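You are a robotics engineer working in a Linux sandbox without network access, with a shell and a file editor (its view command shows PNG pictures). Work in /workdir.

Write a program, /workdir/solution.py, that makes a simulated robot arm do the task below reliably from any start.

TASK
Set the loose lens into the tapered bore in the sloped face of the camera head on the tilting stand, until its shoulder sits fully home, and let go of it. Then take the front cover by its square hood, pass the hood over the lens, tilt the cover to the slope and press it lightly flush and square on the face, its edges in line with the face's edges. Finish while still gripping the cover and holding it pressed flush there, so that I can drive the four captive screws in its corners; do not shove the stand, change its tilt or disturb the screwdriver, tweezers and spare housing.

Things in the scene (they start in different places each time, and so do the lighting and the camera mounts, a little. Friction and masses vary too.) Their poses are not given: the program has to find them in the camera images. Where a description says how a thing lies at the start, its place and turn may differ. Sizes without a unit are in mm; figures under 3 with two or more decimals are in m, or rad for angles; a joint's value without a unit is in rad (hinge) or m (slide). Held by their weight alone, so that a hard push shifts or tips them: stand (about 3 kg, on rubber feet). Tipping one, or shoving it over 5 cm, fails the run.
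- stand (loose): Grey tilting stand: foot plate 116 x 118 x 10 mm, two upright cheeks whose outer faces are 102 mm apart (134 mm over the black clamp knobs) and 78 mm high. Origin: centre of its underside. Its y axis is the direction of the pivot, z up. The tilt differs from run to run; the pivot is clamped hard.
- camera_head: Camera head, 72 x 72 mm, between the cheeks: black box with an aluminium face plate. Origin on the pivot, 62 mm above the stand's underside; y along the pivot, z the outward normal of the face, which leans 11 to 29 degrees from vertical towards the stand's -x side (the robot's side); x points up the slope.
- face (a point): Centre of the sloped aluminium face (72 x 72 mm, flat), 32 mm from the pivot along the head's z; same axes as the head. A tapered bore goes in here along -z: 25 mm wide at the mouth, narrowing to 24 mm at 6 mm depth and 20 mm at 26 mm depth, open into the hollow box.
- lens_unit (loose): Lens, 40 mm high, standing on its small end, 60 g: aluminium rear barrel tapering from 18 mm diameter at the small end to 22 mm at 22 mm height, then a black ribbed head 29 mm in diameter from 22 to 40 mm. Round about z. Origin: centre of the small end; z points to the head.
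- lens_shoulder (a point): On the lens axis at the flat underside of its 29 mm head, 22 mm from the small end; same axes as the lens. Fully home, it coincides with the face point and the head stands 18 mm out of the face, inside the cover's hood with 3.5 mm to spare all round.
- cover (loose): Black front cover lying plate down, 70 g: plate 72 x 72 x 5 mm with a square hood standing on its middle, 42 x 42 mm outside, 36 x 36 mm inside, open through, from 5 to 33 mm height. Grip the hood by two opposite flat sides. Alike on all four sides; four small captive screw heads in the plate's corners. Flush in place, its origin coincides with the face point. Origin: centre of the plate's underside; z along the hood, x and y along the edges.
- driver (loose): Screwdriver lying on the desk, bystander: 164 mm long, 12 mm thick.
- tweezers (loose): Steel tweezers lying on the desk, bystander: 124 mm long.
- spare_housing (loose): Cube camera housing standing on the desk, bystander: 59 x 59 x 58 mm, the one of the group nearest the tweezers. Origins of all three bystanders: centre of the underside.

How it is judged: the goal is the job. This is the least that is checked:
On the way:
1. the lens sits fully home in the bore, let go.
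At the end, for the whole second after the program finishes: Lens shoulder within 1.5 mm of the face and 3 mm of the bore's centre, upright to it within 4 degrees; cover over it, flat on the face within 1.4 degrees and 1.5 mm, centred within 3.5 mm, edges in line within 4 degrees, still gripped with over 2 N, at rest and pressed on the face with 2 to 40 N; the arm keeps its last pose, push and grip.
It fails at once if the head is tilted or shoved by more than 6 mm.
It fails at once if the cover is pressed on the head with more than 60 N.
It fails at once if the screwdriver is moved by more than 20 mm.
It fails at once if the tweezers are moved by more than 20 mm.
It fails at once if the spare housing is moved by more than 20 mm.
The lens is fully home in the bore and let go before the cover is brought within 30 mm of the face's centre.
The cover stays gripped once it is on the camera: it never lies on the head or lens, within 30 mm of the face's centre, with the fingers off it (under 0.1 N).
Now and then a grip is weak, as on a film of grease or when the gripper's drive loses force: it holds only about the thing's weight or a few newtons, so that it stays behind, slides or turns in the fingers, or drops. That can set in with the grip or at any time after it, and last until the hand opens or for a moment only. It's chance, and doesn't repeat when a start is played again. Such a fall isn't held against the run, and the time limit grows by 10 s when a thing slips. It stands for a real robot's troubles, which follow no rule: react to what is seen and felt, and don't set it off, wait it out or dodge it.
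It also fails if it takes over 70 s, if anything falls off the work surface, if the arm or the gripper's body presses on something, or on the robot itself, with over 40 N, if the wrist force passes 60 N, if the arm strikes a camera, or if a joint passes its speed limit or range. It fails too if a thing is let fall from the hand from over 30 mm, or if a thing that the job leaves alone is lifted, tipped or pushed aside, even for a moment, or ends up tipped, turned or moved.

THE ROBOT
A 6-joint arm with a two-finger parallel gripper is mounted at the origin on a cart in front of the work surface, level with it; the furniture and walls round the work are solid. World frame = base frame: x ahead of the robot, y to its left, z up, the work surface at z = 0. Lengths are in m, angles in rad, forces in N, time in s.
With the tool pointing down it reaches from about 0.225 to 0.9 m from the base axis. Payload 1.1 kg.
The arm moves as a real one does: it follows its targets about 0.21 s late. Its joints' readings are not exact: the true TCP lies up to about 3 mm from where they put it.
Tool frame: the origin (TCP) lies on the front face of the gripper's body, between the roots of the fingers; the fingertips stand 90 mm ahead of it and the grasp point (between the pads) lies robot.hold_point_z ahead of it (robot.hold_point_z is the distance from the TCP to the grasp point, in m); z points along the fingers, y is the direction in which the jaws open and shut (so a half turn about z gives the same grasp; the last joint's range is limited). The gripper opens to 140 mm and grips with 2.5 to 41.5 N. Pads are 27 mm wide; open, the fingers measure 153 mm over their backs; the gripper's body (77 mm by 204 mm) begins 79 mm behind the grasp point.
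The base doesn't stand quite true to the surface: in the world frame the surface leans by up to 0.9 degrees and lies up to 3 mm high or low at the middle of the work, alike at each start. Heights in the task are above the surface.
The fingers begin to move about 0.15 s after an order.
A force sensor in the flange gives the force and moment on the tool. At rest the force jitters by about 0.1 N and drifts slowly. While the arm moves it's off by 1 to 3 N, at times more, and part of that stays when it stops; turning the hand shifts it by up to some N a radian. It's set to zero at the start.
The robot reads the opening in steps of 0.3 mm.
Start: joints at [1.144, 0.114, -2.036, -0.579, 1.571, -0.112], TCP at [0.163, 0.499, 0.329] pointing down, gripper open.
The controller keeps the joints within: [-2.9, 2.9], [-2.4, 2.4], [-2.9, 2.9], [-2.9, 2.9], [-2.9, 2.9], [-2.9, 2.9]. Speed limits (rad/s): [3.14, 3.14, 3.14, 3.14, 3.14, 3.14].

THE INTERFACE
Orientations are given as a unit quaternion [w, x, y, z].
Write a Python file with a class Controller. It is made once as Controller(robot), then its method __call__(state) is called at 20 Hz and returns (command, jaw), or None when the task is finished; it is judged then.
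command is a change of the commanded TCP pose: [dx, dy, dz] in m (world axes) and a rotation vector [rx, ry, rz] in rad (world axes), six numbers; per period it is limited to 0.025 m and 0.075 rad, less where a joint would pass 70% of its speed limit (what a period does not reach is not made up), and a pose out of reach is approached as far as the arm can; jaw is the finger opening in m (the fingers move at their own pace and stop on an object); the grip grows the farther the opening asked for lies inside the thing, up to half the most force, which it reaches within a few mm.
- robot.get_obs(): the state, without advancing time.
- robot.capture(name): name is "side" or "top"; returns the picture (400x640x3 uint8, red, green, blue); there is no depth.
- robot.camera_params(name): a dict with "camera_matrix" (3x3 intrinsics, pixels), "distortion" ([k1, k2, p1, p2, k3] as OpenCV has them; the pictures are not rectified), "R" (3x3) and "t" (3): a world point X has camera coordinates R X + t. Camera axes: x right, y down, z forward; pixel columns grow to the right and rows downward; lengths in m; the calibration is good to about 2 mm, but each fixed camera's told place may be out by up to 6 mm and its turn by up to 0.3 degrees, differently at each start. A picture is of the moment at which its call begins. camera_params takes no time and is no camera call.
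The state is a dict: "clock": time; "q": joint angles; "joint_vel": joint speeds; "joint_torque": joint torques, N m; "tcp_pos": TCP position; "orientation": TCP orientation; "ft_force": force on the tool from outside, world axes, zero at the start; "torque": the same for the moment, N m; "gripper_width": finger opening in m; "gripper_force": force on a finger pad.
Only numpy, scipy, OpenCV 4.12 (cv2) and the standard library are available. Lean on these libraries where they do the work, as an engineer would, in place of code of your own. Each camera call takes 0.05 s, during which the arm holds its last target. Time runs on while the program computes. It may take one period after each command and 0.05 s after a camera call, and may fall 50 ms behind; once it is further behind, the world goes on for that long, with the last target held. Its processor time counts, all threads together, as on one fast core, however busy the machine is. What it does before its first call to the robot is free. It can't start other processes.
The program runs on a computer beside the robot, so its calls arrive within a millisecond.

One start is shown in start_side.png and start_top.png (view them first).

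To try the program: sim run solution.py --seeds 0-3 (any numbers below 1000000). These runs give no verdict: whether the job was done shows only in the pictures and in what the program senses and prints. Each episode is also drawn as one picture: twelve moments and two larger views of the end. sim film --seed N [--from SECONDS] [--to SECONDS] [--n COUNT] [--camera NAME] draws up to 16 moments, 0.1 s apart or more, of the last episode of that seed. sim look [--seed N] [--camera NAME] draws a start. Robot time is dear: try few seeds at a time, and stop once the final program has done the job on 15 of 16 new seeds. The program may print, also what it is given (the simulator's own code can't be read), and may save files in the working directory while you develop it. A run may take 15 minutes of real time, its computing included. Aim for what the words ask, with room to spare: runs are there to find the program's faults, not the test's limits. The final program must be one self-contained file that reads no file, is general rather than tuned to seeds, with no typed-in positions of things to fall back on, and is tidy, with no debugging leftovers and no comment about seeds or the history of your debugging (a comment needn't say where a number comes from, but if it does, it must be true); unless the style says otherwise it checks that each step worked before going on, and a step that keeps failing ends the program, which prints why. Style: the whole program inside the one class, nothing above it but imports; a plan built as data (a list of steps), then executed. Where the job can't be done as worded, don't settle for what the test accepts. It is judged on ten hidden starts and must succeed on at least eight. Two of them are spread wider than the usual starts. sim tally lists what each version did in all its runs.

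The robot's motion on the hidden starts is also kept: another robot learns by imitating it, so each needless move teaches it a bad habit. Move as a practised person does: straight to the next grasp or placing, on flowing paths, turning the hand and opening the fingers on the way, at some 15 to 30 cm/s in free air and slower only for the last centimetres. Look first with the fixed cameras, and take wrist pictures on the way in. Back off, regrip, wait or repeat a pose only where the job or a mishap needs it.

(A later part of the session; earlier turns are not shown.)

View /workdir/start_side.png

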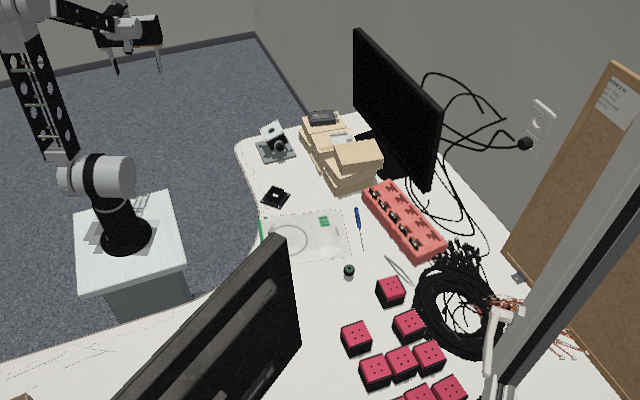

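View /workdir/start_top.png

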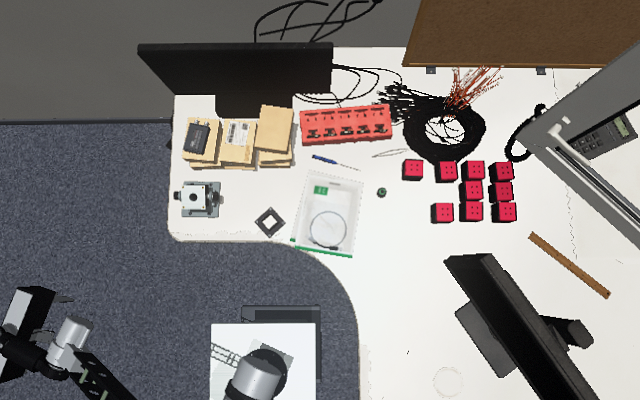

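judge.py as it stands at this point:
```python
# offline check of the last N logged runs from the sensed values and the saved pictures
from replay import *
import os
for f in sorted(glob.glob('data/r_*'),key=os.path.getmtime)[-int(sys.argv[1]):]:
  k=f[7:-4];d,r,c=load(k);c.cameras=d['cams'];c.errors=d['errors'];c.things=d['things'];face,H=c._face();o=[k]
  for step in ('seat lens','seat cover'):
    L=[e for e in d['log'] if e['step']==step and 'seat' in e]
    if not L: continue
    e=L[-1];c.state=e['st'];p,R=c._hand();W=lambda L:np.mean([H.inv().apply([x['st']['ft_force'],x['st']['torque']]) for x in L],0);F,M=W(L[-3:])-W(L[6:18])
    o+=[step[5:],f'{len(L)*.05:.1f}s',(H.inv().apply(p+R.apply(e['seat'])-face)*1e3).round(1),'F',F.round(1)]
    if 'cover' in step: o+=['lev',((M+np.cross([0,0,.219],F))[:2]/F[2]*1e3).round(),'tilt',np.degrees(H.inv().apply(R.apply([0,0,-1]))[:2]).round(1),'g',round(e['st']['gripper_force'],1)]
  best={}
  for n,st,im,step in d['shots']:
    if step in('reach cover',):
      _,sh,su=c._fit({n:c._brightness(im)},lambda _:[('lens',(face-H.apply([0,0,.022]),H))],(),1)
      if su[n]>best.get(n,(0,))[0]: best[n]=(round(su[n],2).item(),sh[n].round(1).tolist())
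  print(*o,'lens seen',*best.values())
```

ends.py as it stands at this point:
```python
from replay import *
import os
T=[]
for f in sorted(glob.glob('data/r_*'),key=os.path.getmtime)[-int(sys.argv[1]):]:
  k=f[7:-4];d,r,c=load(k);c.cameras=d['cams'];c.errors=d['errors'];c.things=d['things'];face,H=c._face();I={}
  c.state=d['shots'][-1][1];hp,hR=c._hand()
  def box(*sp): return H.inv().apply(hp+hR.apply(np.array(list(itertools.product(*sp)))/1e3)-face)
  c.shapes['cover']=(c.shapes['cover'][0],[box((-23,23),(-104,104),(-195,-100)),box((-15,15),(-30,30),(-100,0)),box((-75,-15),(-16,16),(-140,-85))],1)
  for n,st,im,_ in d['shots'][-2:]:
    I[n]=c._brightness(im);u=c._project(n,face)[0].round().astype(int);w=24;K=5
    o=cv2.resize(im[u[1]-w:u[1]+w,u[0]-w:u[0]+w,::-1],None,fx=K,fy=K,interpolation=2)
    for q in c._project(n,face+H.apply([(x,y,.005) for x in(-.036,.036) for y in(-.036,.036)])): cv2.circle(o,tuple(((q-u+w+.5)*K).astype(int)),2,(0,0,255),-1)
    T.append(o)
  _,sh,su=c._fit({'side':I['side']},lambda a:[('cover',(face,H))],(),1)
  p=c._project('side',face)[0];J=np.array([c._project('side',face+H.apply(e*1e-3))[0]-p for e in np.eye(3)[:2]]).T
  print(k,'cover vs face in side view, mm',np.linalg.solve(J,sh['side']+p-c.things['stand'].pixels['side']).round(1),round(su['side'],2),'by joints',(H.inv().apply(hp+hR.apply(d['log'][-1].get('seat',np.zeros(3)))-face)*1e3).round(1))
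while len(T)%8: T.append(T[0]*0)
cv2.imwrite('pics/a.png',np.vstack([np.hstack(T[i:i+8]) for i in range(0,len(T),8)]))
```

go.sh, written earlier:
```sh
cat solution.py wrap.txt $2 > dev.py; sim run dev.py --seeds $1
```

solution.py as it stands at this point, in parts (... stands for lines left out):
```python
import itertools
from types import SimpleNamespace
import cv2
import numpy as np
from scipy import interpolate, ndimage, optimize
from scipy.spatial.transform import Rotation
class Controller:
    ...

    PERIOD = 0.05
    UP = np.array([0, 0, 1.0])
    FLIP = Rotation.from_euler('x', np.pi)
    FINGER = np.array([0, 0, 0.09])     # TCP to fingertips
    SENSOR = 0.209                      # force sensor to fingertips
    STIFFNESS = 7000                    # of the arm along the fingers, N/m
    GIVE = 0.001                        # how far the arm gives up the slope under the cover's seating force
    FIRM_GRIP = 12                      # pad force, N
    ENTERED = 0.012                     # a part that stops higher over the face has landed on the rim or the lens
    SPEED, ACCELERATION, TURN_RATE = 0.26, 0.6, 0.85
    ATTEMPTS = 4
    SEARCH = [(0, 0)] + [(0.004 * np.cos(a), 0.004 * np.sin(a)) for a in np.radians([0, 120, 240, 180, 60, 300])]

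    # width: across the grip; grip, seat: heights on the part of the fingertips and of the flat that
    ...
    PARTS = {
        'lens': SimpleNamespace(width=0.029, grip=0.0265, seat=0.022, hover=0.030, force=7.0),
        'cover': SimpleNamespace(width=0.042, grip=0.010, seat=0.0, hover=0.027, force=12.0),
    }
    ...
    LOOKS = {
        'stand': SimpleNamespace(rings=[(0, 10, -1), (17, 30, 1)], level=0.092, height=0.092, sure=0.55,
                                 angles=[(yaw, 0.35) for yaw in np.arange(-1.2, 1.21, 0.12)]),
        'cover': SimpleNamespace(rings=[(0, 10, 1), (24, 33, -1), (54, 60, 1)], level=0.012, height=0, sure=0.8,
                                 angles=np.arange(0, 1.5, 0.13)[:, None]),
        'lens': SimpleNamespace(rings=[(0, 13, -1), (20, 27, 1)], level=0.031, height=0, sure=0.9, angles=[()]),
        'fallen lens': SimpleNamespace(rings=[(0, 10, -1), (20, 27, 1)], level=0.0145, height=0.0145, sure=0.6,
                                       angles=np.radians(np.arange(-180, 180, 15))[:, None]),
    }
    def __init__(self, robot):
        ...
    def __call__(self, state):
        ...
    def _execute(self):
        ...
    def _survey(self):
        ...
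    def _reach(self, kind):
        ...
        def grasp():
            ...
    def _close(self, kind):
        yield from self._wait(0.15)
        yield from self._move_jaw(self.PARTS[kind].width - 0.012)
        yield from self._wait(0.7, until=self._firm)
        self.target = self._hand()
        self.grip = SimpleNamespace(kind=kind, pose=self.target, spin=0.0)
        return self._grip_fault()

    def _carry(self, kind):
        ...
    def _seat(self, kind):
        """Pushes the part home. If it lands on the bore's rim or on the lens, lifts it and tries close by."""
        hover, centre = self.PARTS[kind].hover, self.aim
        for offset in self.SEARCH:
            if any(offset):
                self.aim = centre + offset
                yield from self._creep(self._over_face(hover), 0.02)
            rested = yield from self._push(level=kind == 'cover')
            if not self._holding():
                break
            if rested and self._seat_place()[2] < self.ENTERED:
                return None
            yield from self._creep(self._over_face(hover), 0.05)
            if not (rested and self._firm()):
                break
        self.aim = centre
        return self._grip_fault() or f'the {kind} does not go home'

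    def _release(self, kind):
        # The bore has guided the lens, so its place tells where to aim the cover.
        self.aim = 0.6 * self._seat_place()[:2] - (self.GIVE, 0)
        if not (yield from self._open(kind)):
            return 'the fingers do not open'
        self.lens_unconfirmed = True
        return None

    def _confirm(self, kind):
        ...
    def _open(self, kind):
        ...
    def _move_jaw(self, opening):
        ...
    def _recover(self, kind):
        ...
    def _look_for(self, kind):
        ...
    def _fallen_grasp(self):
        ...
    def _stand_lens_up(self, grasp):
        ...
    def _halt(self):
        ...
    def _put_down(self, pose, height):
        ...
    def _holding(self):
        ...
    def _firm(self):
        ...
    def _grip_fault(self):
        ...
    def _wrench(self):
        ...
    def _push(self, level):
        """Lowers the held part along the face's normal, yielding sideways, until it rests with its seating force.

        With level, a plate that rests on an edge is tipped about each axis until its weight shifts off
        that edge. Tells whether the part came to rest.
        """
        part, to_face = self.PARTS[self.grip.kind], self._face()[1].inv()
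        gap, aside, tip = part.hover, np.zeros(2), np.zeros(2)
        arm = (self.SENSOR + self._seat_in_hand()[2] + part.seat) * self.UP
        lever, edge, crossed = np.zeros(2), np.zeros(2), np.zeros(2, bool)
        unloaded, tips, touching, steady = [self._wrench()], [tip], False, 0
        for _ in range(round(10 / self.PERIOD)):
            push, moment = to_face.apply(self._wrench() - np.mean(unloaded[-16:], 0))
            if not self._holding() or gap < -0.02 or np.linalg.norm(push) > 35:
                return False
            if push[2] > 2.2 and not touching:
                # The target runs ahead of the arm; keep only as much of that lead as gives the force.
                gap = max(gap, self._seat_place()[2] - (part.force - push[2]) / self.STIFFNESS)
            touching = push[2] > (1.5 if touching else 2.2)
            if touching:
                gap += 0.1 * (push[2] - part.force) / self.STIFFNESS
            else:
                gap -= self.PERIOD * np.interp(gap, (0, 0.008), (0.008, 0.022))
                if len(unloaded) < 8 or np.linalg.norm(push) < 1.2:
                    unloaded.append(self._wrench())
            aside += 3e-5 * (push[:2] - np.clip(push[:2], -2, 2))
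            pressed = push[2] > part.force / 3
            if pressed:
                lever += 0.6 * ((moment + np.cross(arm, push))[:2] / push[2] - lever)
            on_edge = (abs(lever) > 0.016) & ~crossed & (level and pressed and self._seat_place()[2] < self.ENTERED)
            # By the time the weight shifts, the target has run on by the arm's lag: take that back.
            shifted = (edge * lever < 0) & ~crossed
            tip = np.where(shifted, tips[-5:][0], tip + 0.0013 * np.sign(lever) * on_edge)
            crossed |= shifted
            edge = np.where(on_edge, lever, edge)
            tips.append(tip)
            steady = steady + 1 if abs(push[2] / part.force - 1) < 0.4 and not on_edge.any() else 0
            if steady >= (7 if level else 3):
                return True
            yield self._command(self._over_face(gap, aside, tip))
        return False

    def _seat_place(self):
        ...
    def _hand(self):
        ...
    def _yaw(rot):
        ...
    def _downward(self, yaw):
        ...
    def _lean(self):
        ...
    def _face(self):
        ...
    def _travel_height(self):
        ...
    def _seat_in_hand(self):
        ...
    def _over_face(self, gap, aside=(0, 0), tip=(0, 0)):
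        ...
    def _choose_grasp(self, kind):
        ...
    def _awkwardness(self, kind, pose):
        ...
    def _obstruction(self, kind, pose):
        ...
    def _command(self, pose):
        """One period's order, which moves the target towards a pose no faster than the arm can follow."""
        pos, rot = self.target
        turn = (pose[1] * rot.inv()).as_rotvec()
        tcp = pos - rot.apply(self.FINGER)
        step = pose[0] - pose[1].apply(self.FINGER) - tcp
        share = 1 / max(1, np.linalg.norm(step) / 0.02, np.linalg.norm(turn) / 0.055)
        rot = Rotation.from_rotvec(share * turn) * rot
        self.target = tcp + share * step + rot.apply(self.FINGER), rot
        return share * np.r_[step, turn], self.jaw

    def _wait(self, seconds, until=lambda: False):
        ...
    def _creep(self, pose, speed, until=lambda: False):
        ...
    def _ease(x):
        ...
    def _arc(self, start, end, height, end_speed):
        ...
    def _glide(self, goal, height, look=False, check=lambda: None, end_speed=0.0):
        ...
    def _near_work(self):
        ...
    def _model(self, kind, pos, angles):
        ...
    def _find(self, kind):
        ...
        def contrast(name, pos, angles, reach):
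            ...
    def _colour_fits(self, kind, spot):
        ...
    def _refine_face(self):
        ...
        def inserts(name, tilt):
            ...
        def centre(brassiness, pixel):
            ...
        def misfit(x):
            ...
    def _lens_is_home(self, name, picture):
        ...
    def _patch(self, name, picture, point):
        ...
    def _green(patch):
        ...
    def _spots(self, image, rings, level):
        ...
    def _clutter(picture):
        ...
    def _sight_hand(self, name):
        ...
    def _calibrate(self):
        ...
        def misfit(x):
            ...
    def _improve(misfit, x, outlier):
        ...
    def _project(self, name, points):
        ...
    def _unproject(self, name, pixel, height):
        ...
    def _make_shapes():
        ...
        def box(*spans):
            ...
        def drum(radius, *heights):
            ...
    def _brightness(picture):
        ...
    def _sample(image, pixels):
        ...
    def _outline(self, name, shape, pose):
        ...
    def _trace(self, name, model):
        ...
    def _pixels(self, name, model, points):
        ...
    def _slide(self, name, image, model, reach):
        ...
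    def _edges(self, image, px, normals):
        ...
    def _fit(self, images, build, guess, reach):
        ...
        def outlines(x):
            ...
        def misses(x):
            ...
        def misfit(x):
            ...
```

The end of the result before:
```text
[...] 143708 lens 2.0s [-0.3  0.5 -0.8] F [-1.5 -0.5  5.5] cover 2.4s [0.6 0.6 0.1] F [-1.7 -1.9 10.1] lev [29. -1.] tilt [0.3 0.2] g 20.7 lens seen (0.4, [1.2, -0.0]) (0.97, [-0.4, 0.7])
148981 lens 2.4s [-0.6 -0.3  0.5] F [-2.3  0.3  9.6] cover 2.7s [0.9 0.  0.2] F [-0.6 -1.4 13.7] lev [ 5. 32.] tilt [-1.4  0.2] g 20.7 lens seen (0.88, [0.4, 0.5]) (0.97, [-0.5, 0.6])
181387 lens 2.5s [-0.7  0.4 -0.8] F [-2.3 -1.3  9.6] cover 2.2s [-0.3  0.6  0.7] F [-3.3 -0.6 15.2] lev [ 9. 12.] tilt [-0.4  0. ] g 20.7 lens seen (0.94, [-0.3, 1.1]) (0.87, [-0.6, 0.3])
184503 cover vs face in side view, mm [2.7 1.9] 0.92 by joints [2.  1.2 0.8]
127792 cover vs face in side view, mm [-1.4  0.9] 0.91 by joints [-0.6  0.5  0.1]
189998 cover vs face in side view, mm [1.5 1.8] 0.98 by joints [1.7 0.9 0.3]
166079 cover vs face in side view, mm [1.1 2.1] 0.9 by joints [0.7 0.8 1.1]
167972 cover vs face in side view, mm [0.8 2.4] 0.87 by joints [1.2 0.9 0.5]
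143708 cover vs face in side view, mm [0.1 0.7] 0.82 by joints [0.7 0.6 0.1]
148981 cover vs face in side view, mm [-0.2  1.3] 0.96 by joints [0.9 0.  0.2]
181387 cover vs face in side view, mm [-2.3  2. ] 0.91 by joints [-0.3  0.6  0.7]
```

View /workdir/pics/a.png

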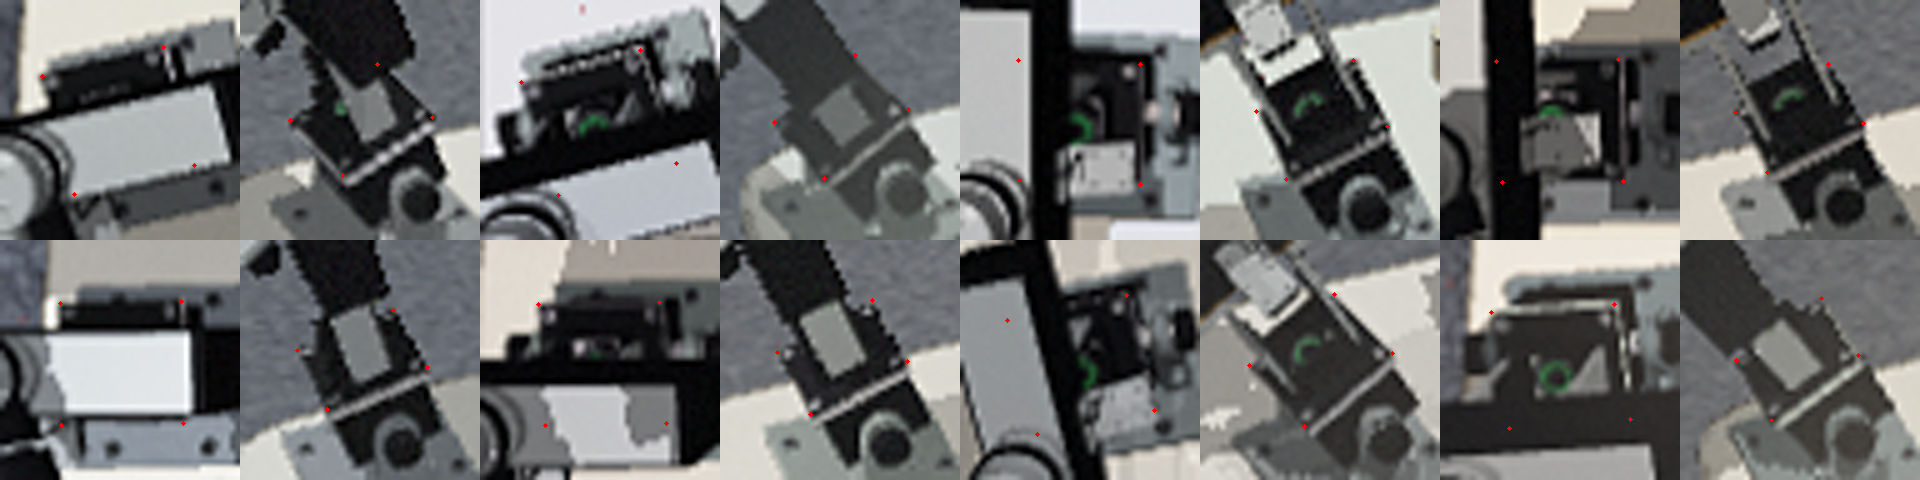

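```bash
cd /workdir; python3 - <<'E'
s=open('solution.py').read()
def rep(a,b):
    global s
    assert a in s,a
    s=s.replace(a,b)
rep("    GIVE = 0.001                        # how far the arm gives up the slope under the cover's seating force\n","    GIVE = 1.4e-4                       # of the arm away from its base as it pushes, m/N\n")
rep('''        # The bore has guided the lens, so its place tells where to aim the cover.
        self.aim = 0.6 * self._seat_place()[:2] - (self.GIVE, 0)
''','''        # Where the bore has clearly led the lens aside, the cover follows it.
        place = self._seat_place()[:2]
        self.aim = place - np.clip(place, -0.001, 0.001)
''')
rep("        gap, aside, tip = part.hover, np.zeros(2), np.zeros(2)\n",'''        outward = to_face.apply(self._face()[0] * (1, 1, 0))[:2]
        give = self.GIVE * part.force * outward / np.linalg.norm(outward)
        gap, aside, tip = part.hover, np.zeros(2), np.zeros(2)
''')
rep("self._over_face(gap, aside, tip))\n        return False","self._over_face(gap, aside - give * (1 if touching else 0.3), tip))\n        return False")
rep('''        rot = Rotation.from_rotvec(share * turn) * rot
''','''        rot = Rotation.from_rotvec(share * turn) * rot
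''')
rep("        return self._grip_fault()\n\n    def _carry","        return self._grip_fault()\n\n    def _carry")
open('solution.py','w').write(s)
E
cat solution.py | sed -n 1,440p; awk 'length>120{print FILENAME":"FNR": "length}' solution.py
```

```bash
cd /workdir; sed -n '441,$p' solution.py; bash go.sh 200-202 | grep -v -e printed -e drawn; python3 judge.py 3; python3 ends.py 3
```

```text
import itertools
from types import SimpleNamespace

import cv2
import numpy as np
from scipy import interpolate, ndimage, optimize
from scipy.spatial.transform import Rotation


class Controller:
    """Seats the lens in the camera head, then holds the cover pressed flush over it.

    Things are found by fitting their outlines in both pictures. The hand's outline is fitted too
    while it travels, which takes out the cameras' mounting errors. Touch guides the last
    millimetres. A pose is (position, Rotation); the hand's position is midway between the fingertips.
    """

    PERIOD = 0.05
    UP = np.array([0, 0, 1.0])
    FLIP = Rotation.from_euler('x', np.pi)
    FINGER = np.array([0, 0, 0.09])     # TCP to fingertips
    SENSOR = 0.209                      # force sensor to fingertips
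    STIFFNESS = 7000                    # of the arm along the fingers, N/m
    GIVE = 1.4e-4                       # of the arm away from its base as it pushes, m/N
    FIRM_GRIP = 12                      # pad force, N
    ENTERED = 0.012                     # a part that stops higher over the face has landed on the rim or the lens
    SPEED, ACCELERATION, TURN_RATE = 0.26, 0.6, 0.85
    ATTEMPTS = 4
    SEARCH = [(0, 0)] + [(0.004 * np.cos(a), 0.004 * np.sin(a)) for a in np.radians([0, 120, 240, 180, 60, 300])]

    # width: across the grip; grip, seat: heights on the part of the fingertips and of the flat that
    # meets the face; hover: height of that flat over the face where the carry ends; force: seating push.
    PARTS = {
        'lens': SimpleNamespace(width=0.029, grip=0.0265, seat=0.022, hover=0.030, force=7.0),
        'cover': SimpleNamespace(width=0.042, grip=0.010, seat=0.0, hover=0.027, force=12.0),
    }

    # rings: (inner mm, outer mm, bright or dark) round a thing seen from above; level: their height;
    # height: that of the point the thing is placed by; sure: outline contrast that ends the search;
    # angles: first guesses of its turn (and tilt).
    LOOKS = {
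        'stand': SimpleNamespace(rings=[(0, 10, -1), (17, 30, 1)], level=0.092, height=0.092, sure=0.55,
                                 angles=[(yaw, 0.35) for yaw in np.arange(-1.2, 1.21, 0.12)]),
        'cover': SimpleNamespace(rings=[(0, 10, 1), (24, 33, -1), (54, 60, 1)], level=0.012, height=0, sure=0.8,
                                 angles=np.arange(0, 1.5, 0.13)[:, None]),
        'lens': SimpleNamespace(rings=[(0, 13, -1), (20, 27, 1)], level=0.031, height=0, sure=0.9, angles=[()]),
        'fallen lens': SimpleNamespace(rings=[(0, 10, -1), (20, 27, 1)], level=0.0145, height=0.0145, sure=0.6,
                                       angles=np.radians(np.arange(-180, 180, 15))[:, None]),
    }

    def __init__(self, robot):
        self.robot = robot
        self.shapes = self._make_shapes()
        self.told = {name: robot.camera_params(name) for name in ('top', 'side')}
        self.cameras = dict(self.told)
        self.next_camera = itertools.cycle(self.told)
        self.errors = np.zeros(18)      # turn, place and zoom of each camera; desk height and slopes; picture lag
        self.things, self.pictures, self.clutter, self.hand_views = {}, {}, {}, []
        self.state = self.previous = self.start = self.target = self.jaw = self.grip = self.first_view = None
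        self.aim = np.zeros(2)          # where on the face, in its axes, a part is set down
        self.lens_unconfirmed = False
        # Each step: name, action, the part it handles. An action yields commands and returns its fault, if any.
        self.plan = [
            ('survey', self._survey),
            ('reach lens', self._reach, 'lens'),
            ('grip lens', self._close, 'lens'),
            ('carry lens', self._carry, 'lens'),
            ('seat lens', self._seat, 'lens'),
            ('release lens', self._release, 'lens'),
            ('reach cover', self._reach, 'cover'),
            ('confirm lens', self._confirm, 'lens'),
            ('grip cover', self._close, 'cover'),
            ('carry cover', self._carry, 'cover'),
            ('seat cover', self._seat, 'cover'),
        ]
        self.commands = self._execute()

    def __call__(self, state):
        self.previous, self.state = self.state, state
        return next(self.commands, None)

    def _execute(self):
        """Runs the plan. After a fault the part is found anew and the plan resumes where that calls for."""
        names = [step[0] for step in self.plan]
        failures = dict.fromkeys(names, 0)
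        index = 0
        while index < len(self.plan):
            name, action, *part = self.plan[index]
            fault = yield from action(*part)
            if not fault:
                index += 1
                continue
            print(f"{self.state['clock']:.1f} s, {name}: {fault}")
            failures[name] += 1
            if failures[name] == self.ATTEMPTS:
                print(f'Giving up: "{name}" failed {self.ATTEMPTS} times.')
                return
            resume = (yield from self._recover(*part)) if part else name
            if resume is None:
                print(f'Giving up: the {part[0]} is not to be seen where it can be taken.')
                return
            index = names.index(resume)
        print(f"Holding the cover flush over the lens, gripped with {self.state['gripper_force']:.0f} N.")

    # ---------------------------------------------------------------- steps

    def _survey(self):
        self.start = self.target = self._hand()
        self.jaw = self.state['gripper_width']
        self.pictures = {name: self.robot.capture(name) for name in self.cameras}
        self.first_view = self.pictures['top']
        self.clutter = {name: self._clutter(picture) for name, picture in self.pictures.items()}
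        for kind in ('stand', 'lens', 'cover'):
            if not self._find(kind):
                return f'the {kind} is not to be seen'
        self._refine_face()
        yield self._command(self.target)
        return None

    def _reach(self, kind):
        part, thing = self.PARTS[kind], self.things[kind]
        height, turn = self._choose_grasp(kind)

        def grasp():
            return thing.pos + height * self.UP, self._lean() * turn

        self.jaw = part.width + 0.024
        return (yield from self._glide(grasp, self._travel_height(), look=True))

    def _close(self, kind):
        yield from self._wait(0.15)
        yield from self._move_jaw(self.PARTS[kind].width - 0.012)
        yield from self._wait(0.7, until=self._firm)
        self.target = self._hand()
        self.grip = SimpleNamespace(kind=kind, pose=self.target, spin=0.0)
        return self._grip_fault()

    def _carry(self, kind):
        hover = self.PARTS[kind].hover
        spin = self._yaw(self._face()[1].inv() * self.target[1])
        self.grip.spin = spin if kind == 'lens' else np.round(spin / (np.pi / 2)) * np.pi / 2
        height = self._over_face(hover)[0][2] + 0.035
        return (yield from self._glide(lambda: self._over_face(hover), height, True, self._grip_fault, 0.02))

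    def _seat(self, kind):
        """Pushes the part home. If it lands on the bore's rim or on the lens, lifts it and tries close by."""
        hover, centre = self.PARTS[kind].hover, self.aim
        for offset in self.SEARCH:
            if any(offset):
                self.aim = centre + offset
                yield from self._creep(self._over_face(hover), 0.02)
            rested = yield from self._push(level=kind == 'cover')
            if not self._holding():
                break
            if rested and self._seat_place()[2] < self.ENTERED:
                return None
            yield from self._creep(self._over_face(hover), 0.05)
            if not (rested and self._firm()):
                break
        self.aim = centre
        return self._grip_fault() or f'the {kind} does not go home'

    def _release(self, kind):
        # Where the bore has clearly led the lens aside, the cover follows it.
        place = self._seat_place()[:2]
        self.aim = place - np.clip(place, -0.001, 0.001)
        if not (yield from self._open(kind)):
            return 'the fingers do not open'
        self.lens_unconfirmed = True
        return None

    def _confirm(self, kind):
        """Checks, without moving, that a picture taken on the way showed the lens home in the bore."""
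        yield from ()
        return f'the {kind} was not seen home in the bore' if self.lens_unconfirmed else None

    def _open(self, kind):
        width, self.grip = self.PARTS[kind].width, None
        yield from self._move_jaw(max(self.jaw, width + 0.026))
        return (yield from self._wait(0.8, until=lambda: self.state['gripper_width'] > width + 0.002))

    def _move_jaw(self, opening):
        """Orders an opening, and sights the resting hand in the time the fingers take to start."""
        self.jaw = opening
        for name in self.cameras:
            yield self._command(self.target)
            self._sight_hand(name)

    # ---------------------------------------------------------------- mishaps

    def _recover(self, kind):
        """Frees the hand and finds the part again, standing a fallen lens up. Gives the step to resume at."""
        yield from self._halt()
        if self._holding():
            lifted_only = np.linalg.norm((self.target[0] - self.grip.pose[0])[:2]) < 0.02
            yield from self._put_down(self.grip.pose, 0 if lifted_only else self._travel_height())
        if kind == 'lens':
            self.lens_unconfirmed = False
        for _ in range(self.ATTEMPTS):
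            yield from self._open(kind)
            found = yield from self._look_for(kind)
            if found != 'fallen lens':
                return {'seated lens': 'reach cover', kind: f'reach {kind}'}.get(found)
            grasp = self._fallen_grasp()
            if self._obstruction('lens', grasp) > 60:
                break
            if fault := (yield from self._stand_lens_up(grasp)):
                print(f"{self.state['clock']:.1f} s, stand lens up: {fault}")
                yield from self._halt()
        return None

    def _look_for(self, kind):
        """Moves the arm out of the cameras' way, farther if need be, and tells how the part lies."""
        (x, y, _), rot = self.target
        height, radius, bearing = self._travel_height() + 0.015, min(np.hypot(x, y), 0.55), np.arctan2(y, x) + 0.45
        beside = np.array([radius * np.cos(bearing), radius * np.sin(bearing), height]), self._downward(self._yaw(rot))
        for pose in (beside, self.start):
            yield from self._glide(lambda: pose, height)
            self.pictures = {name: self.robot.capture(name) for name in self.cameras}
            if kind == 'lens' and any(self._lens_is_home(*view) for view in self.pictures.items()):
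                return 'seated lens'
            for guise in ('lens', 'fallen lens') if kind == 'lens' else (kind,):
                if self._find(guise):
                    return guise
        return None

    def _fallen_grasp(self):
        """Hand pose across the head of the fallen lens, leaning 45 degrees towards its front."""
        fallen = self.things['fallen lens']
        origin, lying = self._model('fallen lens', fallen.pos, fallen.angles)[0][1]
        tips, slant = origin + lying.apply([-0.003, 0, 0.024]), lying * Rotation.from_euler('y', -np.pi / 4)
        return min(((tips, slant * self._downward(yaw)) for yaw in (0, np.pi)),
                   key=lambda pose: self._awkwardness('lens', pose))

    def _stand_lens_up(self, grasp):
        """Takes the fallen lens with the hand leaning one way and sets it on its small end leaning the other."""
        fallen = self.things['fallen lens']
        origin, lying = self._model('fallen lens', fallen.pos, fallen.angles)[0][1]
        self.jaw = self.PARTS['lens'].width + 0.02
        if fault := (yield from self._glide(lambda: grasp, 0.07)) or (yield from self._close('lens')):
            return fault
        spot = fallen.pos - (fallen.height + 0.003) * self.UP
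        swings = Rotation.from_euler('z', fallen.angles[0] + np.radians([0, -45, 45, -90, 90])) * lying.inv()
        places = [(spot + swing.apply(grasp[0] - origin), swing * grasp[1]) for swing in swings]
        yield from self._put_down(min(places, key=lambda pose: self._awkwardness('lens', pose)), 0.06)
        return None

    def _halt(self):
        """Stops the arm by bringing the target, which runs ahead, back to the hand."""
        pose = self._hand()
        for _ in range(8):
            yield self._command(pose)

    def _put_down(self, pose, height):
        """Lowers the held part to the desk, feeling for it because the part may have slid in the fingers."""
        if np.linalg.norm(self.target[0] - pose[0]) > 0.04 or (self.target[1] * pose[1].inv()).magnitude() > 0.1:
            above = pose[0] + 0.024 * self.UP, pose[1]
            if (yield from self._glide(lambda: above, height, check=lambda: not self._holding())):
                yield from self._halt()
                return
        unloaded = self.state['ft_force'][2]
        yield from self._creep(pose, 0.02, until=lambda: self.state['ft_force'][2] > unloaded + 3.5 or not self._holding())
        yield self._command(self._hand())

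    # ---------------------------------------------------------------- touch

    def _holding(self):
        return self.grip is not None and self.state['gripper_width'] > self.PARTS[self.grip.kind].width - 0.004

    def _firm(self):
        return self.state['gripper_force'] > self.FIRM_GRIP

    def _grip_fault(self):
        kind = self.grip.kind
        if not self._holding():
            return f'the {kind} is not in the fingers'
        if self.state['gripper_width'] > self.PARTS[kind].width + 0.003:
            return f'the {kind} is askew in the fingers'
        return None if self._firm() else f'the grip on the {kind} is weak'

    def _wrench(self):
        return np.array([self.state['ft_force'], self.state['torque']])

    def _push(self, level):
        """Lowers the held part along the face's normal, yielding sideways, until it rests with its seating force.

        With level, a plate that rests on an edge is tipped about each axis until its weight shifts off
        that edge. Tells whether the part came to rest.
        """
        part, to_face = self.PARTS[self.grip.kind], self._face()[1].inv()
        outward = to_face.apply(self._face()[0] * (1, 1, 0))[:2]
        give = self.GIVE * part.force * outward / np.linalg.norm(outward)
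        gap, aside, tip = part.hover, np.zeros(2), np.zeros(2)
        arm = (self.SENSOR + self._seat_in_hand()[2] + part.seat) * self.UP
        lever, edge, crossed = np.zeros(2), np.zeros(2), np.zeros(2, bool)
        unloaded, tips, touching, steady = [self._wrench()], [tip], False, 0
        for _ in range(round(10 / self.PERIOD)):
            push, moment = to_face.apply(self._wrench() - np.mean(unloaded[-16:], 0))
            if not self._holding() or gap < -0.02 or np.linalg.norm(push) > 35:
                return False
            if push[2] > 2.2 and not touching:
                # The target runs ahead of the arm; keep only as much of that lead as gives the force.
                gap = max(gap, self._seat_place()[2] - (part.force - push[2]) / self.STIFFNESS)
            touching = push[2] > (1.5 if touching else 2.2)
            if touching:
                gap += 0.1 * (push[2] - part.force) / self.STIFFNESS
            else:
                gap -= self.PERIOD * np.interp(gap, (0, 0.008), (0.008, 0.022))
                if len(unloaded) < 8 or np.linalg.norm(push) < 1.2:
                    unloaded.append(self._wrench())
            aside += 3e-5 * (push[:2] - np.clip(push[:2], -2, 2))
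            pressed = push[2] > part.force / 3
            if pressed:
                lever += 0.6 * ((moment + np.cross(arm, push))[:2] / push[2] - lever)
            on_edge = (abs(lever) > 0.016) & ~crossed & (level and pressed and self._seat_place()[2] < self.ENTERED)
            # By the time the weight shifts, the target has run on by the arm's lag: take that back.
            shifted = (edge * lever < 0) & ~crossed
            tip = np.where(shifted, tips[-5:][0], tip + 0.0013 * np.sign(lever) * on_edge)
            crossed |= shifted
            edge = np.where(on_edge, lever, edge)
            tips.append(tip)
            steady = steady + 1 if abs(push[2] / part.force - 1) < 0.4 and not on_edge.any() else 0
            if steady >= (7 if level else 3):
                return True
            yield self._command(self._over_face(gap, aside - give * (1 if touching else 0.3), tip))
        return False

    def _seat_place(self):
        """Place of the held part's seat in the face's frame, by the arm's readings."""
        (pos, rot), (face, head) = self._hand(), self._face()
        return head.inv().apply(pos + rot.apply(self._seat_in_hand()) - face)

    # ---------------------------------------------------------------- poses

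    def _hand(self):
        rot = Rotation.from_quat(self.state['orientation'], scalar_first=True)
        return self.state['tcp_pos'] + rot.apply(self.FINGER), rot

    @staticmethod
    def _yaw(rot):
        x = rot.apply([1, 0, 0])
        return np.arctan2(x[1], x[0])

    def _downward(self, yaw):
        return Rotation.from_euler('z', yaw) * self.FLIP

    def _lean(self):
        slope_x, slope_y = self.errors[15:17]
        return Rotation.from_rotvec([slope_y, -slope_x, 0])

    def _face(self):
        stand = self.things['stand']
        return self._model('stand', stand.pos, stand.angles)[0][1]

    def _travel_height(self):
        return self.things['stand'].pos[2] + 0.075

    def _seat_in_hand(self):
        """Centre of the held part's seating flat in the hand's frame; the jaws centre it along y."""
        pos, rot = self.grip.pose
        seat = self.things[self.grip.kind].pos + self.PARTS[self.grip.kind].seat * self.UP
        return rot.inv().apply(seat - pos) * (1, 0, 1)

    def _over_face(self, gap, aside=(0, 0), tip=(0, 0)):
        """Hand pose that holds the part's seat a gap above the face, shifted and tipped in face axes."""
        face, head = self._face()
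        rot = head * Rotation.from_rotvec([*tip, 0]) * self._downward(self.grip.spin)
        return face + head.apply([*(self.aim + aside), gap]) - rot.apply(self._seat_in_hand()), rot

    def _choose_grasp(self, kind):
        """Fingertip height and hand orientation: any turn for the lens; square to the hood, and higher if cramped."""
        thing, low = self.things[kind], self.PARTS[kind].grip
        if kind == 'lens':
            options = [(low, self._downward(yaw)) for yaw in np.radians(np.arange(0, 360, 15))]
        else:
            options = [(height, self._downward(thing.angles[0] + quarter * np.pi / 2))
                       for height in (low, low + 0.008) for quarter in range(4)]
        return min(options, key=lambda o: self._awkwardness(kind, (thing.pos + o[0] * self.UP, o[1])) + 5 * (o[0] > low))

    def _awkwardness(self, kind, pose):
        """Cost of a hand pose: nearness to obstacles, turning to get there, and the last joint's range."""
        yaw, bearing = self._yaw(pose[1]), np.arctan2(pose[0][1], pose[0][0])
        turning = abs(yaw - self._yaw(self.target[1])) + 0.3 * abs(yaw - np.pi / 2)
        return self._obstruction(kind, pose) + turning + 1000 * (abs(yaw - bearing) > 2.5)

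    def _obstruction(self, kind, pose):
        """How many points of the open hand, with a margin, lie in the stand or on clutter in both pictures."""
        reach = 500 * self.PARTS[kind].width + 30
        blocks = (np.mgrid[-32:32:7j, -114:114:21j, -110:-88:3j],          # body
                  np.mgrid[-70:-40:4j, -25:25:5j, -100:-75:3j],            # bracket on its side
                  np.mgrid[-20:20:5j, -reach:reach:11j, -45:-12:3j])       # fingers
        points = pose[0] + pose[1].apply(np.vstack([block.reshape(3, -1).T for block in blocks]) / 1000)
        filled = np.min([self._sample(mask, self._project(name, points)[None]) for name, mask in self.clutter.items()], 0)
        face, head = self._face()
        local = head.inv().apply(points - face)
        local[:, :2] = abs(local[:, :2])
        corners = (0.04, 0.04, 0.004), (0.035, 0.075, -0.01), (0.018, 0.018, 0.022)      # head, knobs, seated lens
        return filled.sum() + 6 * sum((local < corner).all(1).sum() for corner in corners)

    # ---------------------------------------------------------------- motion

    def _command(self, pose):
        """One period's order, which moves the target towards a pose no faster than the arm can follow."""
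        pos, rot = self.target
        turn = (pose[1] * rot.inv()).as_rotvec()
        tcp = pos - rot.apply(self.FINGER)
        step = pose[0] - pose[1].apply(self.FINGER) - tcp
        share = 1 / max(1, np.linalg.norm(step) / 0.02, np.linalg.norm(turn) / 0.055)
        rot = Rotation.from_rotvec(share * turn) * rot
        self.target = tcp + share * step + rot.apply(self.FINGER), rot
        return share * np.r_[step, turn], self.jaw

    def _wait(self, seconds, until=lambda: False):
        """Holds the target for a time at most; tells whether the condition came true."""
        for _ in range(round(seconds / self.PERIOD)):
            if until():
                return True
            yield self._command(self.target)
        return False

    def _creep(self, pose, speed, until=lambda: False):
        """A short straight move."""
        steps = 1 + int(np.linalg.norm(pose[0] - self.target[0]) / (speed * self.PERIOD))
        for pos in np.linspace(self.target[0], pose[0], steps + 1)[1:]:
            if until():
                return
            yield self._command((pos, pose[1]))

    @staticmethod
    def _ease(x):
        x = np.clip(x, 0, 1)
        return x * x * (3 - 2 * x)

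    def _arc(self, start, end, height, end_speed):
        """Timed arc that leaves and arrives along the fingers: rows of (x, y, z, share of the turn) over time."""
        corners = [pos - rot.apply(self.UP) * max(height - pos[2], 0) for pos, rot in (start, end)]
        if start[0][2] > height:
            corners[1] = corners[1] + 0.6 * (start[0][2] - height) * self.UP
            corners[0] = 0.9 * start[0] + 0.1 * corners[1]
        curve = interpolate.BSpline([0, 0, 0, 0.5, 1, 1, 1], [start[0], *corners, end[0]], 2)
solution.py:262: 123
solution.py:378: 121
solution.py:393: 122
solution.py:525: 126
solution.py:553: 122
solution.py:561: 125
solution.py:768: 122
```

```text
        points = curve(np.linspace(0, 1, 200))
        chords = np.diff(points, axis=0)
        lengths = np.linalg.norm(chords, axis=1) + 1e-9
        way = np.r_[0, np.cumsum(lengths)]
        straight = min(0.035, way[-1] / 4)
        shares = self._ease((way - straight) / (way[-1] - 2 * straight))
        turning = np.gradient(shares, way) * (end[1] * start[1].inv()).magnitude()
        bending = np.r_[0, np.linalg.norm(np.diff(chords / lengths[:, None], axis=0), axis=1) / lengths[1:], 0]
        speeds = np.minimum(self.TURN_RATE / (abs(turning) + 1e-6), np.sqrt(self.ACCELERATION / (bending + 1e-6)))
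        speeds = np.minimum(speeds, np.minimum(self.SPEED, 0.035 + 3.5 * (way[-1] - way)))
        speeds[0], speeds[-1] = 0, end_speed
        for v, ds in ((speeds, lengths), (speeds[::-1], lengths[::-1])):
            for i, d in enumerate(ds):
                v[i + 1] = min(v[i + 1], np.sqrt(v[i] ** 2 + 2 * self.ACCELERATION * d))
        times = np.r_[0, np.cumsum(2 * lengths / (speeds[1:] + speeds[:-1]))]
        return interpolate.make_interp_spline(times, np.c_[points, shares], k=1), times[-1]

    def _glide(self, goal, height, look=False, check=lambda: None, end_speed=0.0):
        """Sweeps over a height to goal(), which pictures on the way keep improving. Ends early on a fault."""
        start, end = self.target, goal()
        arc, duration = self._arc(start, end, height, end_speed)
        elapsed, looked, shift = 0.0, 0.0, np.zeros(3)
        usual = self.state['ft_force']
        while elapsed < duration:
            usual = 0.9 * usual + 0.1 * self.state['ft_force']
            if np.linalg.norm(self.state['ft_force'] - usual) > 12 and elapsed > 0.5:
                return 'the hand met something on the way'
            if fault := check():
                return fault
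            elapsed += self.PERIOD
            shoot = look and elapsed > looked + 0.25 and self._near_work()
            # A picture holds the target for a period, so the target is set half a period ahead before it.
            *pos, share = arc(min(elapsed + shoot * self.PERIOD / 2, duration))
            latest = goal()
            shift += 0.4 * (latest[0] - end[0] - shift)
            yield self._command((pos + share * shift, (latest[1] * start[1].inv()) ** share * start[1]))
            if shoot:
                self._sight_hand(next(self.next_camera))
                looked = elapsed = elapsed + self.PERIOD
        return None

    def _near_work(self):
        return any(np.linalg.norm(self._hand()[0] - thing.pos) < 0.3 for thing in self.things.values())

    # ---------------------------------------------------------------- finding things

    def _model(self, kind, pos, angles):
        """The shapes of a thing with their poses. The stand is placed by its face, a fallen lens by its head."""
        lean = self._lean()
        if kind == 'lens':
            return [('lens', (pos, lean))]
        turn = lean * Rotation.from_rotvec([0, 0, angles[0]])
        if kind == 'cover':
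            return [('cover', (pos, turn))]
        if kind == 'fallen lens':
            lying = turn * Rotation.from_rotvec([0, np.pi / 2, 0])
            pose = pos - lying.apply([0, 0, 0.031]), lying
            return [('lens', pose), ('barrel', pose)]
        head = turn * Rotation.from_rotvec([0, -angles[1], 0])
        foot = pos - head.apply([0, 0, 0.032]) - turn.apply([0, 0, 0.062])
        return [('face', (pos, head)), ('bore', (pos, head)), ('foot', (foot, turn))]

    def _find(self, kind):
        """Looks for a thing anywhere in reach and notes its place, its angles and its pixel in each view."""
        look = self.LOOKS[kind]
        images = {name: self._brightness(picture) for name, picture in self.pictures.items()}

        def contrast(name, pos, angles, reach):
            return self._slide(name, images[name], self._model(kind, pos, angles), reach)[0]

        trials = []
        for spot in self._spots(images['top'], look.rings, look.level):
            if self._colour_fits(kind, spot) and not any(trial[0] > look.sure for trial in trials):
                pos = spot + (look.height - look.level) * self.UP
                trials += [(contrast('top', pos, angles, 2), pos, angles) for angles in look.angles]
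        best = max((trial[0] for trial in trials), default=0)
        if best < 0.8 * look.sure:
            return False
        close = [trial for trial in trials if trial[0] > best - 0.08]
        _, pos, angles = max(close, key=lambda trial: trial[0] + contrast('side', *trial[1:], 7))
        angles, shifts, support = self._fit(images, lambda a: self._model(kind, pos, a), angles, 7)
        if support['top'] < 0.55:
            return False
        height = 0.062 + 0.032 * np.cos(angles[1]) if kind == 'stand' else look.height
        pixels = {name: self._project(name, pos)[0] + shifts[name] for name in images if name == 'top' or support[name] > 0.6}
        self.things[kind] = SimpleNamespace(pos=pos, angles=angles, height=height, pixels=pixels)
        self._calibrate()
        return True

    def _colour_fits(self, kind, spot):
        """A standing lens is green within a darker rim; a fallen one is not green and was not there at first."""
        if 'lens' not in kind:
            return True
        now, before = (self._patch('top', picture, spot) for picture in (self.pictures['top'], self.first_view))
        green = self._green(now)
        if kind == 'fallen lens':
            return green.sum() < 16 and abs(now - before).mean() > 20
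        return green.sum() >= 16 and np.count_nonzero(now[~green, 1] < np.median(now[green, 1])) >= 12

    def _refine_face(self):
        """Sharpens the face's tilt and place with the four brass inserts in its corners."""
        stand = self.things['stand']

        def inserts(name, tilt):
            face, head = self._model('stand', stand.pos, (stand.angles[0], tilt))[0][1]
            return self._project(name, face + head.apply(list(itertools.product((-0.03, 0.03), (-0.03, 0.03), [0]))))

        def centre(brassiness, pixel):
            patch = cv2.getRectSubPix(brassiness, (5, 5), tuple(pixel))
            return pixel - 2 + ndimage.center_of_mass(np.clip(patch - np.median(patch) - 6, 1e-6, None))[::-1]

        def misfit(x):
            misses = [(inserts(name, x[0]) + shift - seen[name]) / 0.15 for name, shift in zip(seen, x[1:].reshape(2, 2))]
            return np.append(misses, (x - by_outline) / (0.015, 0.15, 0.15, 0.15, 0.15))

        seen = {name: [centre(picture[..., 0].astype(np.float32) - picture[..., 2], pixel)
                       for pixel in inserts(name, stand.angles[1]).round()] for name, picture in self.pictures.items()}
        by_outline = np.r_[stand.angles[1], np.zeros(4)]
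        best = self._improve(misfit, by_outline, 2.5)
        stand.angles[1] = best[0]
        stand.pixels = {name: self._project(name, stand.pos)[0] + shift for name, shift in zip(seen, best[1:].reshape(2, 2))}
        self._calibrate()

    def _lens_is_home(self, name, picture):
        """Whether the lens's green ring and outline show where they would in the bore, within the bore's play."""
        face, head = self._face()
        if self._green(self._patch(name, picture, face + head.apply(0.018 * self.UP))).sum() < 6:
            return False
        model = [('lens', (face - head.apply(self.PARTS['lens'].seat * self.UP), head))]
        _, shifts, support = self._fit({name: self._brightness(picture)}, lambda _: model, (), 1)
        return support[name] > 0.65 and np.linalg.norm(shifts[name]) < 1.5

    def _patch(self, name, picture, point):
        return cv2.getRectSubPix(picture, (11, 11), tuple(self._project(name, point)[0].round())).astype(float)

    @staticmethod
    def _green(patch):
        """Mask of the green pixels, leaving out bright ones, which may only be tinted by the light."""
        return (patch[..., 1] - patch[..., [0, 2]].max(2) > 11) & (patch[..., 0] < 0.88 * patch[..., 1])

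    def _spots(self, image, rings, level):
        """Places in reach where the top picture shows the given bright and dark rings, best first."""
        camera = self.cameras['top']
        pixel_mm = 1000 * ((-camera['R'].T @ camera['t'])[2] - level) / camera['camera_matrix'][0, 0]
        radius = np.hypot(*np.mgrid[-20:21, -20:21]) * pixel_mm
        bright, dark = [], []
        for inner, outer, sign in rings:
            kernel = ((radius >= inner) & (radius <= outer)).astype(np.float32)
            (bright if sign > 0 else dark).append(cv2.filter2D(image, -1, kernel / kernel.sum()))
        score = np.min(bright, 0) - np.max(dark, 0)
        rows, cols = np.nonzero((score == cv2.dilate(score, np.ones((11, 11)))) & (score > 25))
        spots = [self._unproject('top', (cols[i], rows[i]), level) for i in np.argsort(-score[rows, cols])]
        return [spot for spot in spots if 0.25 < np.hypot(*spot[:2]) < 0.88][:20]

    @staticmethod
    def _clutter(picture):
        """Mask of the cardboard and red things, which are warmer in colour than the desk."""
        picture = picture.astype(np.float32) + 10
        warmth = picture[..., 0] / picture[..., 2]
        desk = np.median(warmth[picture[..., 1] > np.percentile(picture[..., 1], 85) - 1])
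        return (warmth > 1.12 * desk).astype(np.float32)

    # ---------------------------------------------------------------- cameras

    def _sight_hand(self, name):
        """Takes a picture, notes where the hand's body shows in it, and looks out for the seated lens."""
        picture = self.robot.capture(name)
        tcp, rot = self.state['tcp_pos'], self._hand()[1]
        velocity = (tcp - self.previous['tcp_pos']) / (self.state['clock'] - self.previous['clock'])
        model = [('lid', (tcp, rot)), ('body', (tcp, rot))]
        reach = 2 if sum(view[0] == name for view in self.hand_views) >= 2 else 5
        _, shifts, support = self._fit({name: self._brightness(picture)}, lambda _: model, (), reach)
        if support[name] > 0.45:
            middle = tcp + rot.apply([0, 0, -0.07])
            self.hand_views.append((name, middle, velocity, self._project(name, middle)[0] + shifts[name]))
            self._calibrate()
        if self.lens_unconfirmed and self._lens_is_home(name, picture):
            self.lens_unconfirmed = False

    def _calibrate(self):
        """Adjusts the cameras (turn, place, zoom), the desk's plane and the things' places to all that was seen."""
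        things = list(self.things.values())
        spread = np.r_[([0.0025] * 3 + [0.003] * 3 + [0.002]) * 2, 0.003, 0.008, 0.008, 0.01]
        middle = np.mean([thing.pos[:2] for thing in things], 0)

        def misfit(x):
            self.errors = x[:18]
            terms = [self.errors / spread]
            for thing, place in zip(things, x[18:].reshape(-1, 3)):
                thing.pos = place
                terms.append([(place[2] - thing.height - x[14] - x[15:17] @ (place[:2] - middle)) / 0.0005])
            for (name, told), error in zip(self.told.items(), x[:14].reshape(2, 7)):
                turn = cv2.Rodrigues(error[:3])[0]
                self.cameras[name] = dict(told, R=turn @ told['R'], t=turn @ told['t'] + error[3:6],
                                          camera_matrix=told['camera_matrix'] * (1 + error[6], 1 + error[6], 1))
                seen = [(thing.pos, thing.pixels[name], 0.2) for thing in things if name in thing.pixels]
                seen += [(point - x[17] * velocity, pixel, 0.18 + 0.6 * np.linalg.norm(velocity))
                         for view, point, velocity, pixel in self.hand_views if view == name]
                if seen:
                    points, pixels, noise = map(np.array, zip(*seen))
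                    terms.append(((self._project(name, points) - pixels) / noise[:, None]).ravel())
            return np.concatenate(terms)

        start = np.concatenate([self.errors] + [thing.pos for thing in things])
        misfit(self._improve(misfit, start, 3.0))

    @staticmethod
    def _improve(misfit, x, outlier):
        """One Gauss-Newton step on a nearly linear misfit, with little weight on terms beyond the outlier size."""
        terms, slopes = misfit(x), optimize.approx_fprime(x, misfit, 1e-6)
        weights = np.ones(len(terms))
        for _ in range(6):
            step = np.linalg.lstsq(slopes * weights[:, None], -terms * weights, rcond=None)[0]
            weights = 1 / np.hypot(1, (terms + slopes @ step) / outlier)
        return x + step

    def _project(self, name, points):
        camera = self.cameras[name]
        return cv2.projectPoints(np.reshape(points, (-1, 3)), camera['R'], camera['t'],
                                 camera['camera_matrix'], camera['distortion'])[0][:, 0]

    def _unproject(self, name, pixel, height):
        camera = self.cameras[name]
        xy = cv2.undistortPoints(np.array([[pixel]], float), camera['camera_matrix'], camera['distortion'])
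        eye, ray = -camera['R'].T @ camera['t'], camera['R'].T @ np.append(xy, 1)
        return eye + ray * (height - eye[2]) / ray[2]

    # ---------------------------------------------------------------- outline fitting

    @staticmethod
    def _make_shapes():
        """Each shape: its convex pieces, pieces that may hide it, and 1 if darker than its surround, else -1."""
        def box(*spans):
            return np.array(list(itertools.product(*[(-s, s) if np.isscalar(s) else s for s in spans]))) / 1000

        def drum(radius, *heights):
            around = np.linspace(0, 2 * np.pi, 24, endpoint=False)
            return np.array([(radius * np.cos(a), radius * np.sin(a), h) for h in heights for a in around]) / 1000

        quarters = Rotation.from_euler('z', np.arange(4) * np.pi / 2)
        cover = [q.apply(piece) for q in quarters for piece in (box((18, 36), 36, (0, 5)), box((18, 21), 21, (0, 33)))]
        uprights = [box(20, 51, (10, 78)), box(18, 68, (44, 80)), box(48, 38, (30, 108))]
        wrist = [drum(34, -95, -200), box((-85, -15), 20, (-50, 15))]
        return {
            'lens': ([drum(14.5, 22, 40)], [], 1),
            'barrel': ([np.vstack([drum(9, 0), drum(11, 22)])], [drum(15.5, 21, 40)], 1),
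            'cover': (cover, [], 1),
            'foot': ([box(58, 59, (0, 10))], uprights, 1),
            'face': ([box(36, 36, (0,))], [], -1),
            'bore': ([drum(12.5, 0)], [], 1),
            'lid': ([box(19.5, 96.5, (-100,))], wrist, -1),
            'body': ([box(21, 101.6, (-101.5, -18.7))], wrist + [box(24.5, 103, (-100,))], 1),
        }

    @staticmethod
    def _brightness(picture):
        """The red channel, in which the lens's green is dark and cardboard is bright, evenly exposed."""
        red = picture[..., 0].astype(np.float32)
        return red * float(230 / np.percentile(red[::4, ::4], 90))

    @staticmethod
    def _sample(image, pixels):
        return cv2.remap(image, pixels.astype(np.float32), None, cv2.INTER_LINEAR, borderMode=cv2.BORDER_REPLICATE)

    def _outline(self, name, shape, pose):
        """Points a pixel apart on a shape's visible outline, and the picture directions from dark to bright."""
        pieces, screens, sign = self.shapes[shape]
        pos, rot = pose
        hulls = []
        for piece in pieces + screens:
            px = self._project(name, pos + rot.apply(piece))
            order = cv2.convexHull(px.astype(np.float32), returnPoints=False).ravel()
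            sides = np.roll(px[order], -1, 0) - px[order]
            lengths = np.linalg.norm(sides, axis=1)
            hulls.append((piece[order], px[order], sides[:, ::-1] * (1, -1) / lengths[:, None], lengths))
        points, normals = [], []
        for corners, _, outward, lengths in hulls[:len(pieces)]:
            ends = np.r_[0, np.cumsum(lengths)]
            along = np.interp(np.arange(0.5, ends[-1]), ends, np.arange(len(ends)))
            side, share = along.astype(int), (along % 1)[:, None]
            points.append(corners[side] * (1 - share) + np.roll(corners, -1, 0)[side] * share)
            normals.append(outward[side])
        points, normals = np.vstack(points), np.vstack(normals)
        beside = self._project(name, pos + rot.apply(points)) + normals
        free = np.all([(beside @ outward.T > (px * outward).sum(1)).any(1) for _, px, outward, _ in hulls], 0)
        return points[free], sign * normals[free]

    def _trace(self, name, model):
        points, normals = zip(*[self._outline(name, shape, pose) for shape, pose in model])
        return points, np.vstack(normals)

    def _pixels(self, name, model, points):
        return self._project(name, np.vstack([pos + rot.apply(p) for (_, (pos, rot)), p in zip(model, points)]))

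    def _slide(self, name, image, model, reach):
        """The best contrast along a model's outline within a reach in pixels, and the shift that gives it."""
        points, normals = self._trace(name, model)
        shifts = np.mgrid[-reach:reach + 1, -reach:reach + 1].reshape(2, -1).T
        px = self._pixels(name, model, points) + shifts[:, None]
        scores = np.tanh((self._sample(image, px + normals) - self._sample(image, px - normals)) / 70).mean(1)
        return scores.max(), shifts[scores.argmax()]

    def _edges(self, image, px, normals):
        """The nearby dark-to-bright edge for each outline pixel, and a weight for how clear it is."""
        steps = np.arange(-2.5, 2.6, 0.25)
        profile = self._sample(image, px[:, None] + steps[:, None] * normals[:, None])
        rise, steps = profile[:, 4:] - profile[:, :-4], steps[2:-2]
        best, peak = steps[rise.argmax(1)], rise.max(1)
        mass = np.clip(rise - 0.4 * peak[:, None], 0, None) * (abs(steps - best[:, None]) < 1.1) + 1e-9
        return px + normals * (mass @ steps / mass.sum(1))[:, None], np.clip((peak - 12) / 30, 0, 1) * (abs(best) < 1.8)

    def _fit(self, images, build, guess, reach):
        """Fits build(angles) to the images, letting it shift and swell a little in each.

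        Gives the angles and, for each image, the shift and the share of the outline that lies on an edge.
        """
        count = len(guess)
        first = [(*self._slide(name, image, build(guess), reach)[1], 0.0) for name, image in images.items()]
        x = prior = np.concatenate([guess, *first])
        spread = np.array([0.2] * count + [3, 3, 0.1] * len(images))

        def outlines(x):
            model = build(x[:count])
            return [(self._pixels(name, model, points) + view[:2] + view[2] * normals, normals)
                    for name, (points, normals), view in zip(images, traces, x[count:].reshape(-1, 3))]

        def misses(x):
            return [(((px - edge) * normals).sum(1), weight) for (px, normals), (edge, weight) in zip(outlines(x), edges)]

        def misfit(x):
            return np.concatenate([miss * weight / 0.3 for miss, weight in misses(x)] + [(x - prior) / spread])

        for _ in range(3 + count):
            traces = [self._trace(name, build(x[:count])) for name in images]
            edges = [self._edges(image, *outline) for image, outline in zip(images.values(), outlines(x))]
            x = self._improve(misfit, x, 1.5)
        support = [np.mean((weight > 0.3) & (abs(miss) < 0.7)) for miss, weight in misses(x)]
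        return x[:count], dict(zip(images, x[count:].reshape(-1, 3)[:, :2])), dict(zip(images, support))
seed 200: ran (24.17 s, 0.23 s of it while the program computed)
  peaks (forces smoothed over 0.04 s; joint_speed as a share of its limit): {'wrist_N': 13.08, 'joint_speed': 0.26}
    5.6 s, carry lens: the grip on the lens is weak
    Holding the cover flush over the lens, gripped with 21 N.
    log 189998
seed 201: ran (19.89 s, 0.14 s of it while the program computed)
  peaks (forces smoothed over 0.04 s; joint_speed as a share of its limit): {'wrist_N': 13.03, 'joint_speed': 0.33}
    Holding the cover flush over the lens, gripped with 21 N.
    log 127792
seed 202: ran (24.41 s, 0.16 s of it while the program computed)
  peaks (forces smoothed over 0.04 s; joint_speed as a share of its limit): {'wrist_N': 11.01, 'joint_speed': 0.44}
    13.6 s, carry cover: the grip on the cover is weak
    Holding the cover flush over the lens, gripped with 21 N.
    log 184503
3 run
184503 lens 1.9s [0.1 0.3 1.5] F [-3.3 -0.4  9.5] cover 2.2s [1.  0.6 0.7] F [-1.  -1.5 11.1] lev [-6. 15.] tilt [-1.  -0.1] g 20.7 lens seen (1.0, [-0.5, 0.4]) (1.0, [-0.1, 0.8])
127792 lens 2.1s [-0.7  0.   0.8] F [-2.4 -0.4  9.7] cover 2.6s [-0.3  0.2  0.2] F [-1.2 -0.2 10.7] lev [ 10. -12.] tilt [ 0.3 -0.1] g 20.7 lens seen (0.97, [0.2, 0.7]) (1.0, [-0.4, 0.6])
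189998 lens 2.0s [-0.4  0.   0.6] F [-2.   0.3  9.2] cover 2.3s [1.2 0.2 0.4] F [-1.1  0.2 11.9] lev [-10.  28.] tilt [-0.9 -0.1] g 20.7 lens seen (0.84, [-0.7, 0.3]) (1.0, [0.0, 0.8])
184503 cover vs face in side view, mm [0.4 1.8] 0.88 by joints [1.  0.6 0.7]
127792 cover vs face in side view, mm [-0.3  0.5] 0.9 by joints [-0.3  0.2  0.2]
189998 cover vs face in side view, mm [0.7 0.5] 0.98 by joints [1.2 0.2 0.4]
```

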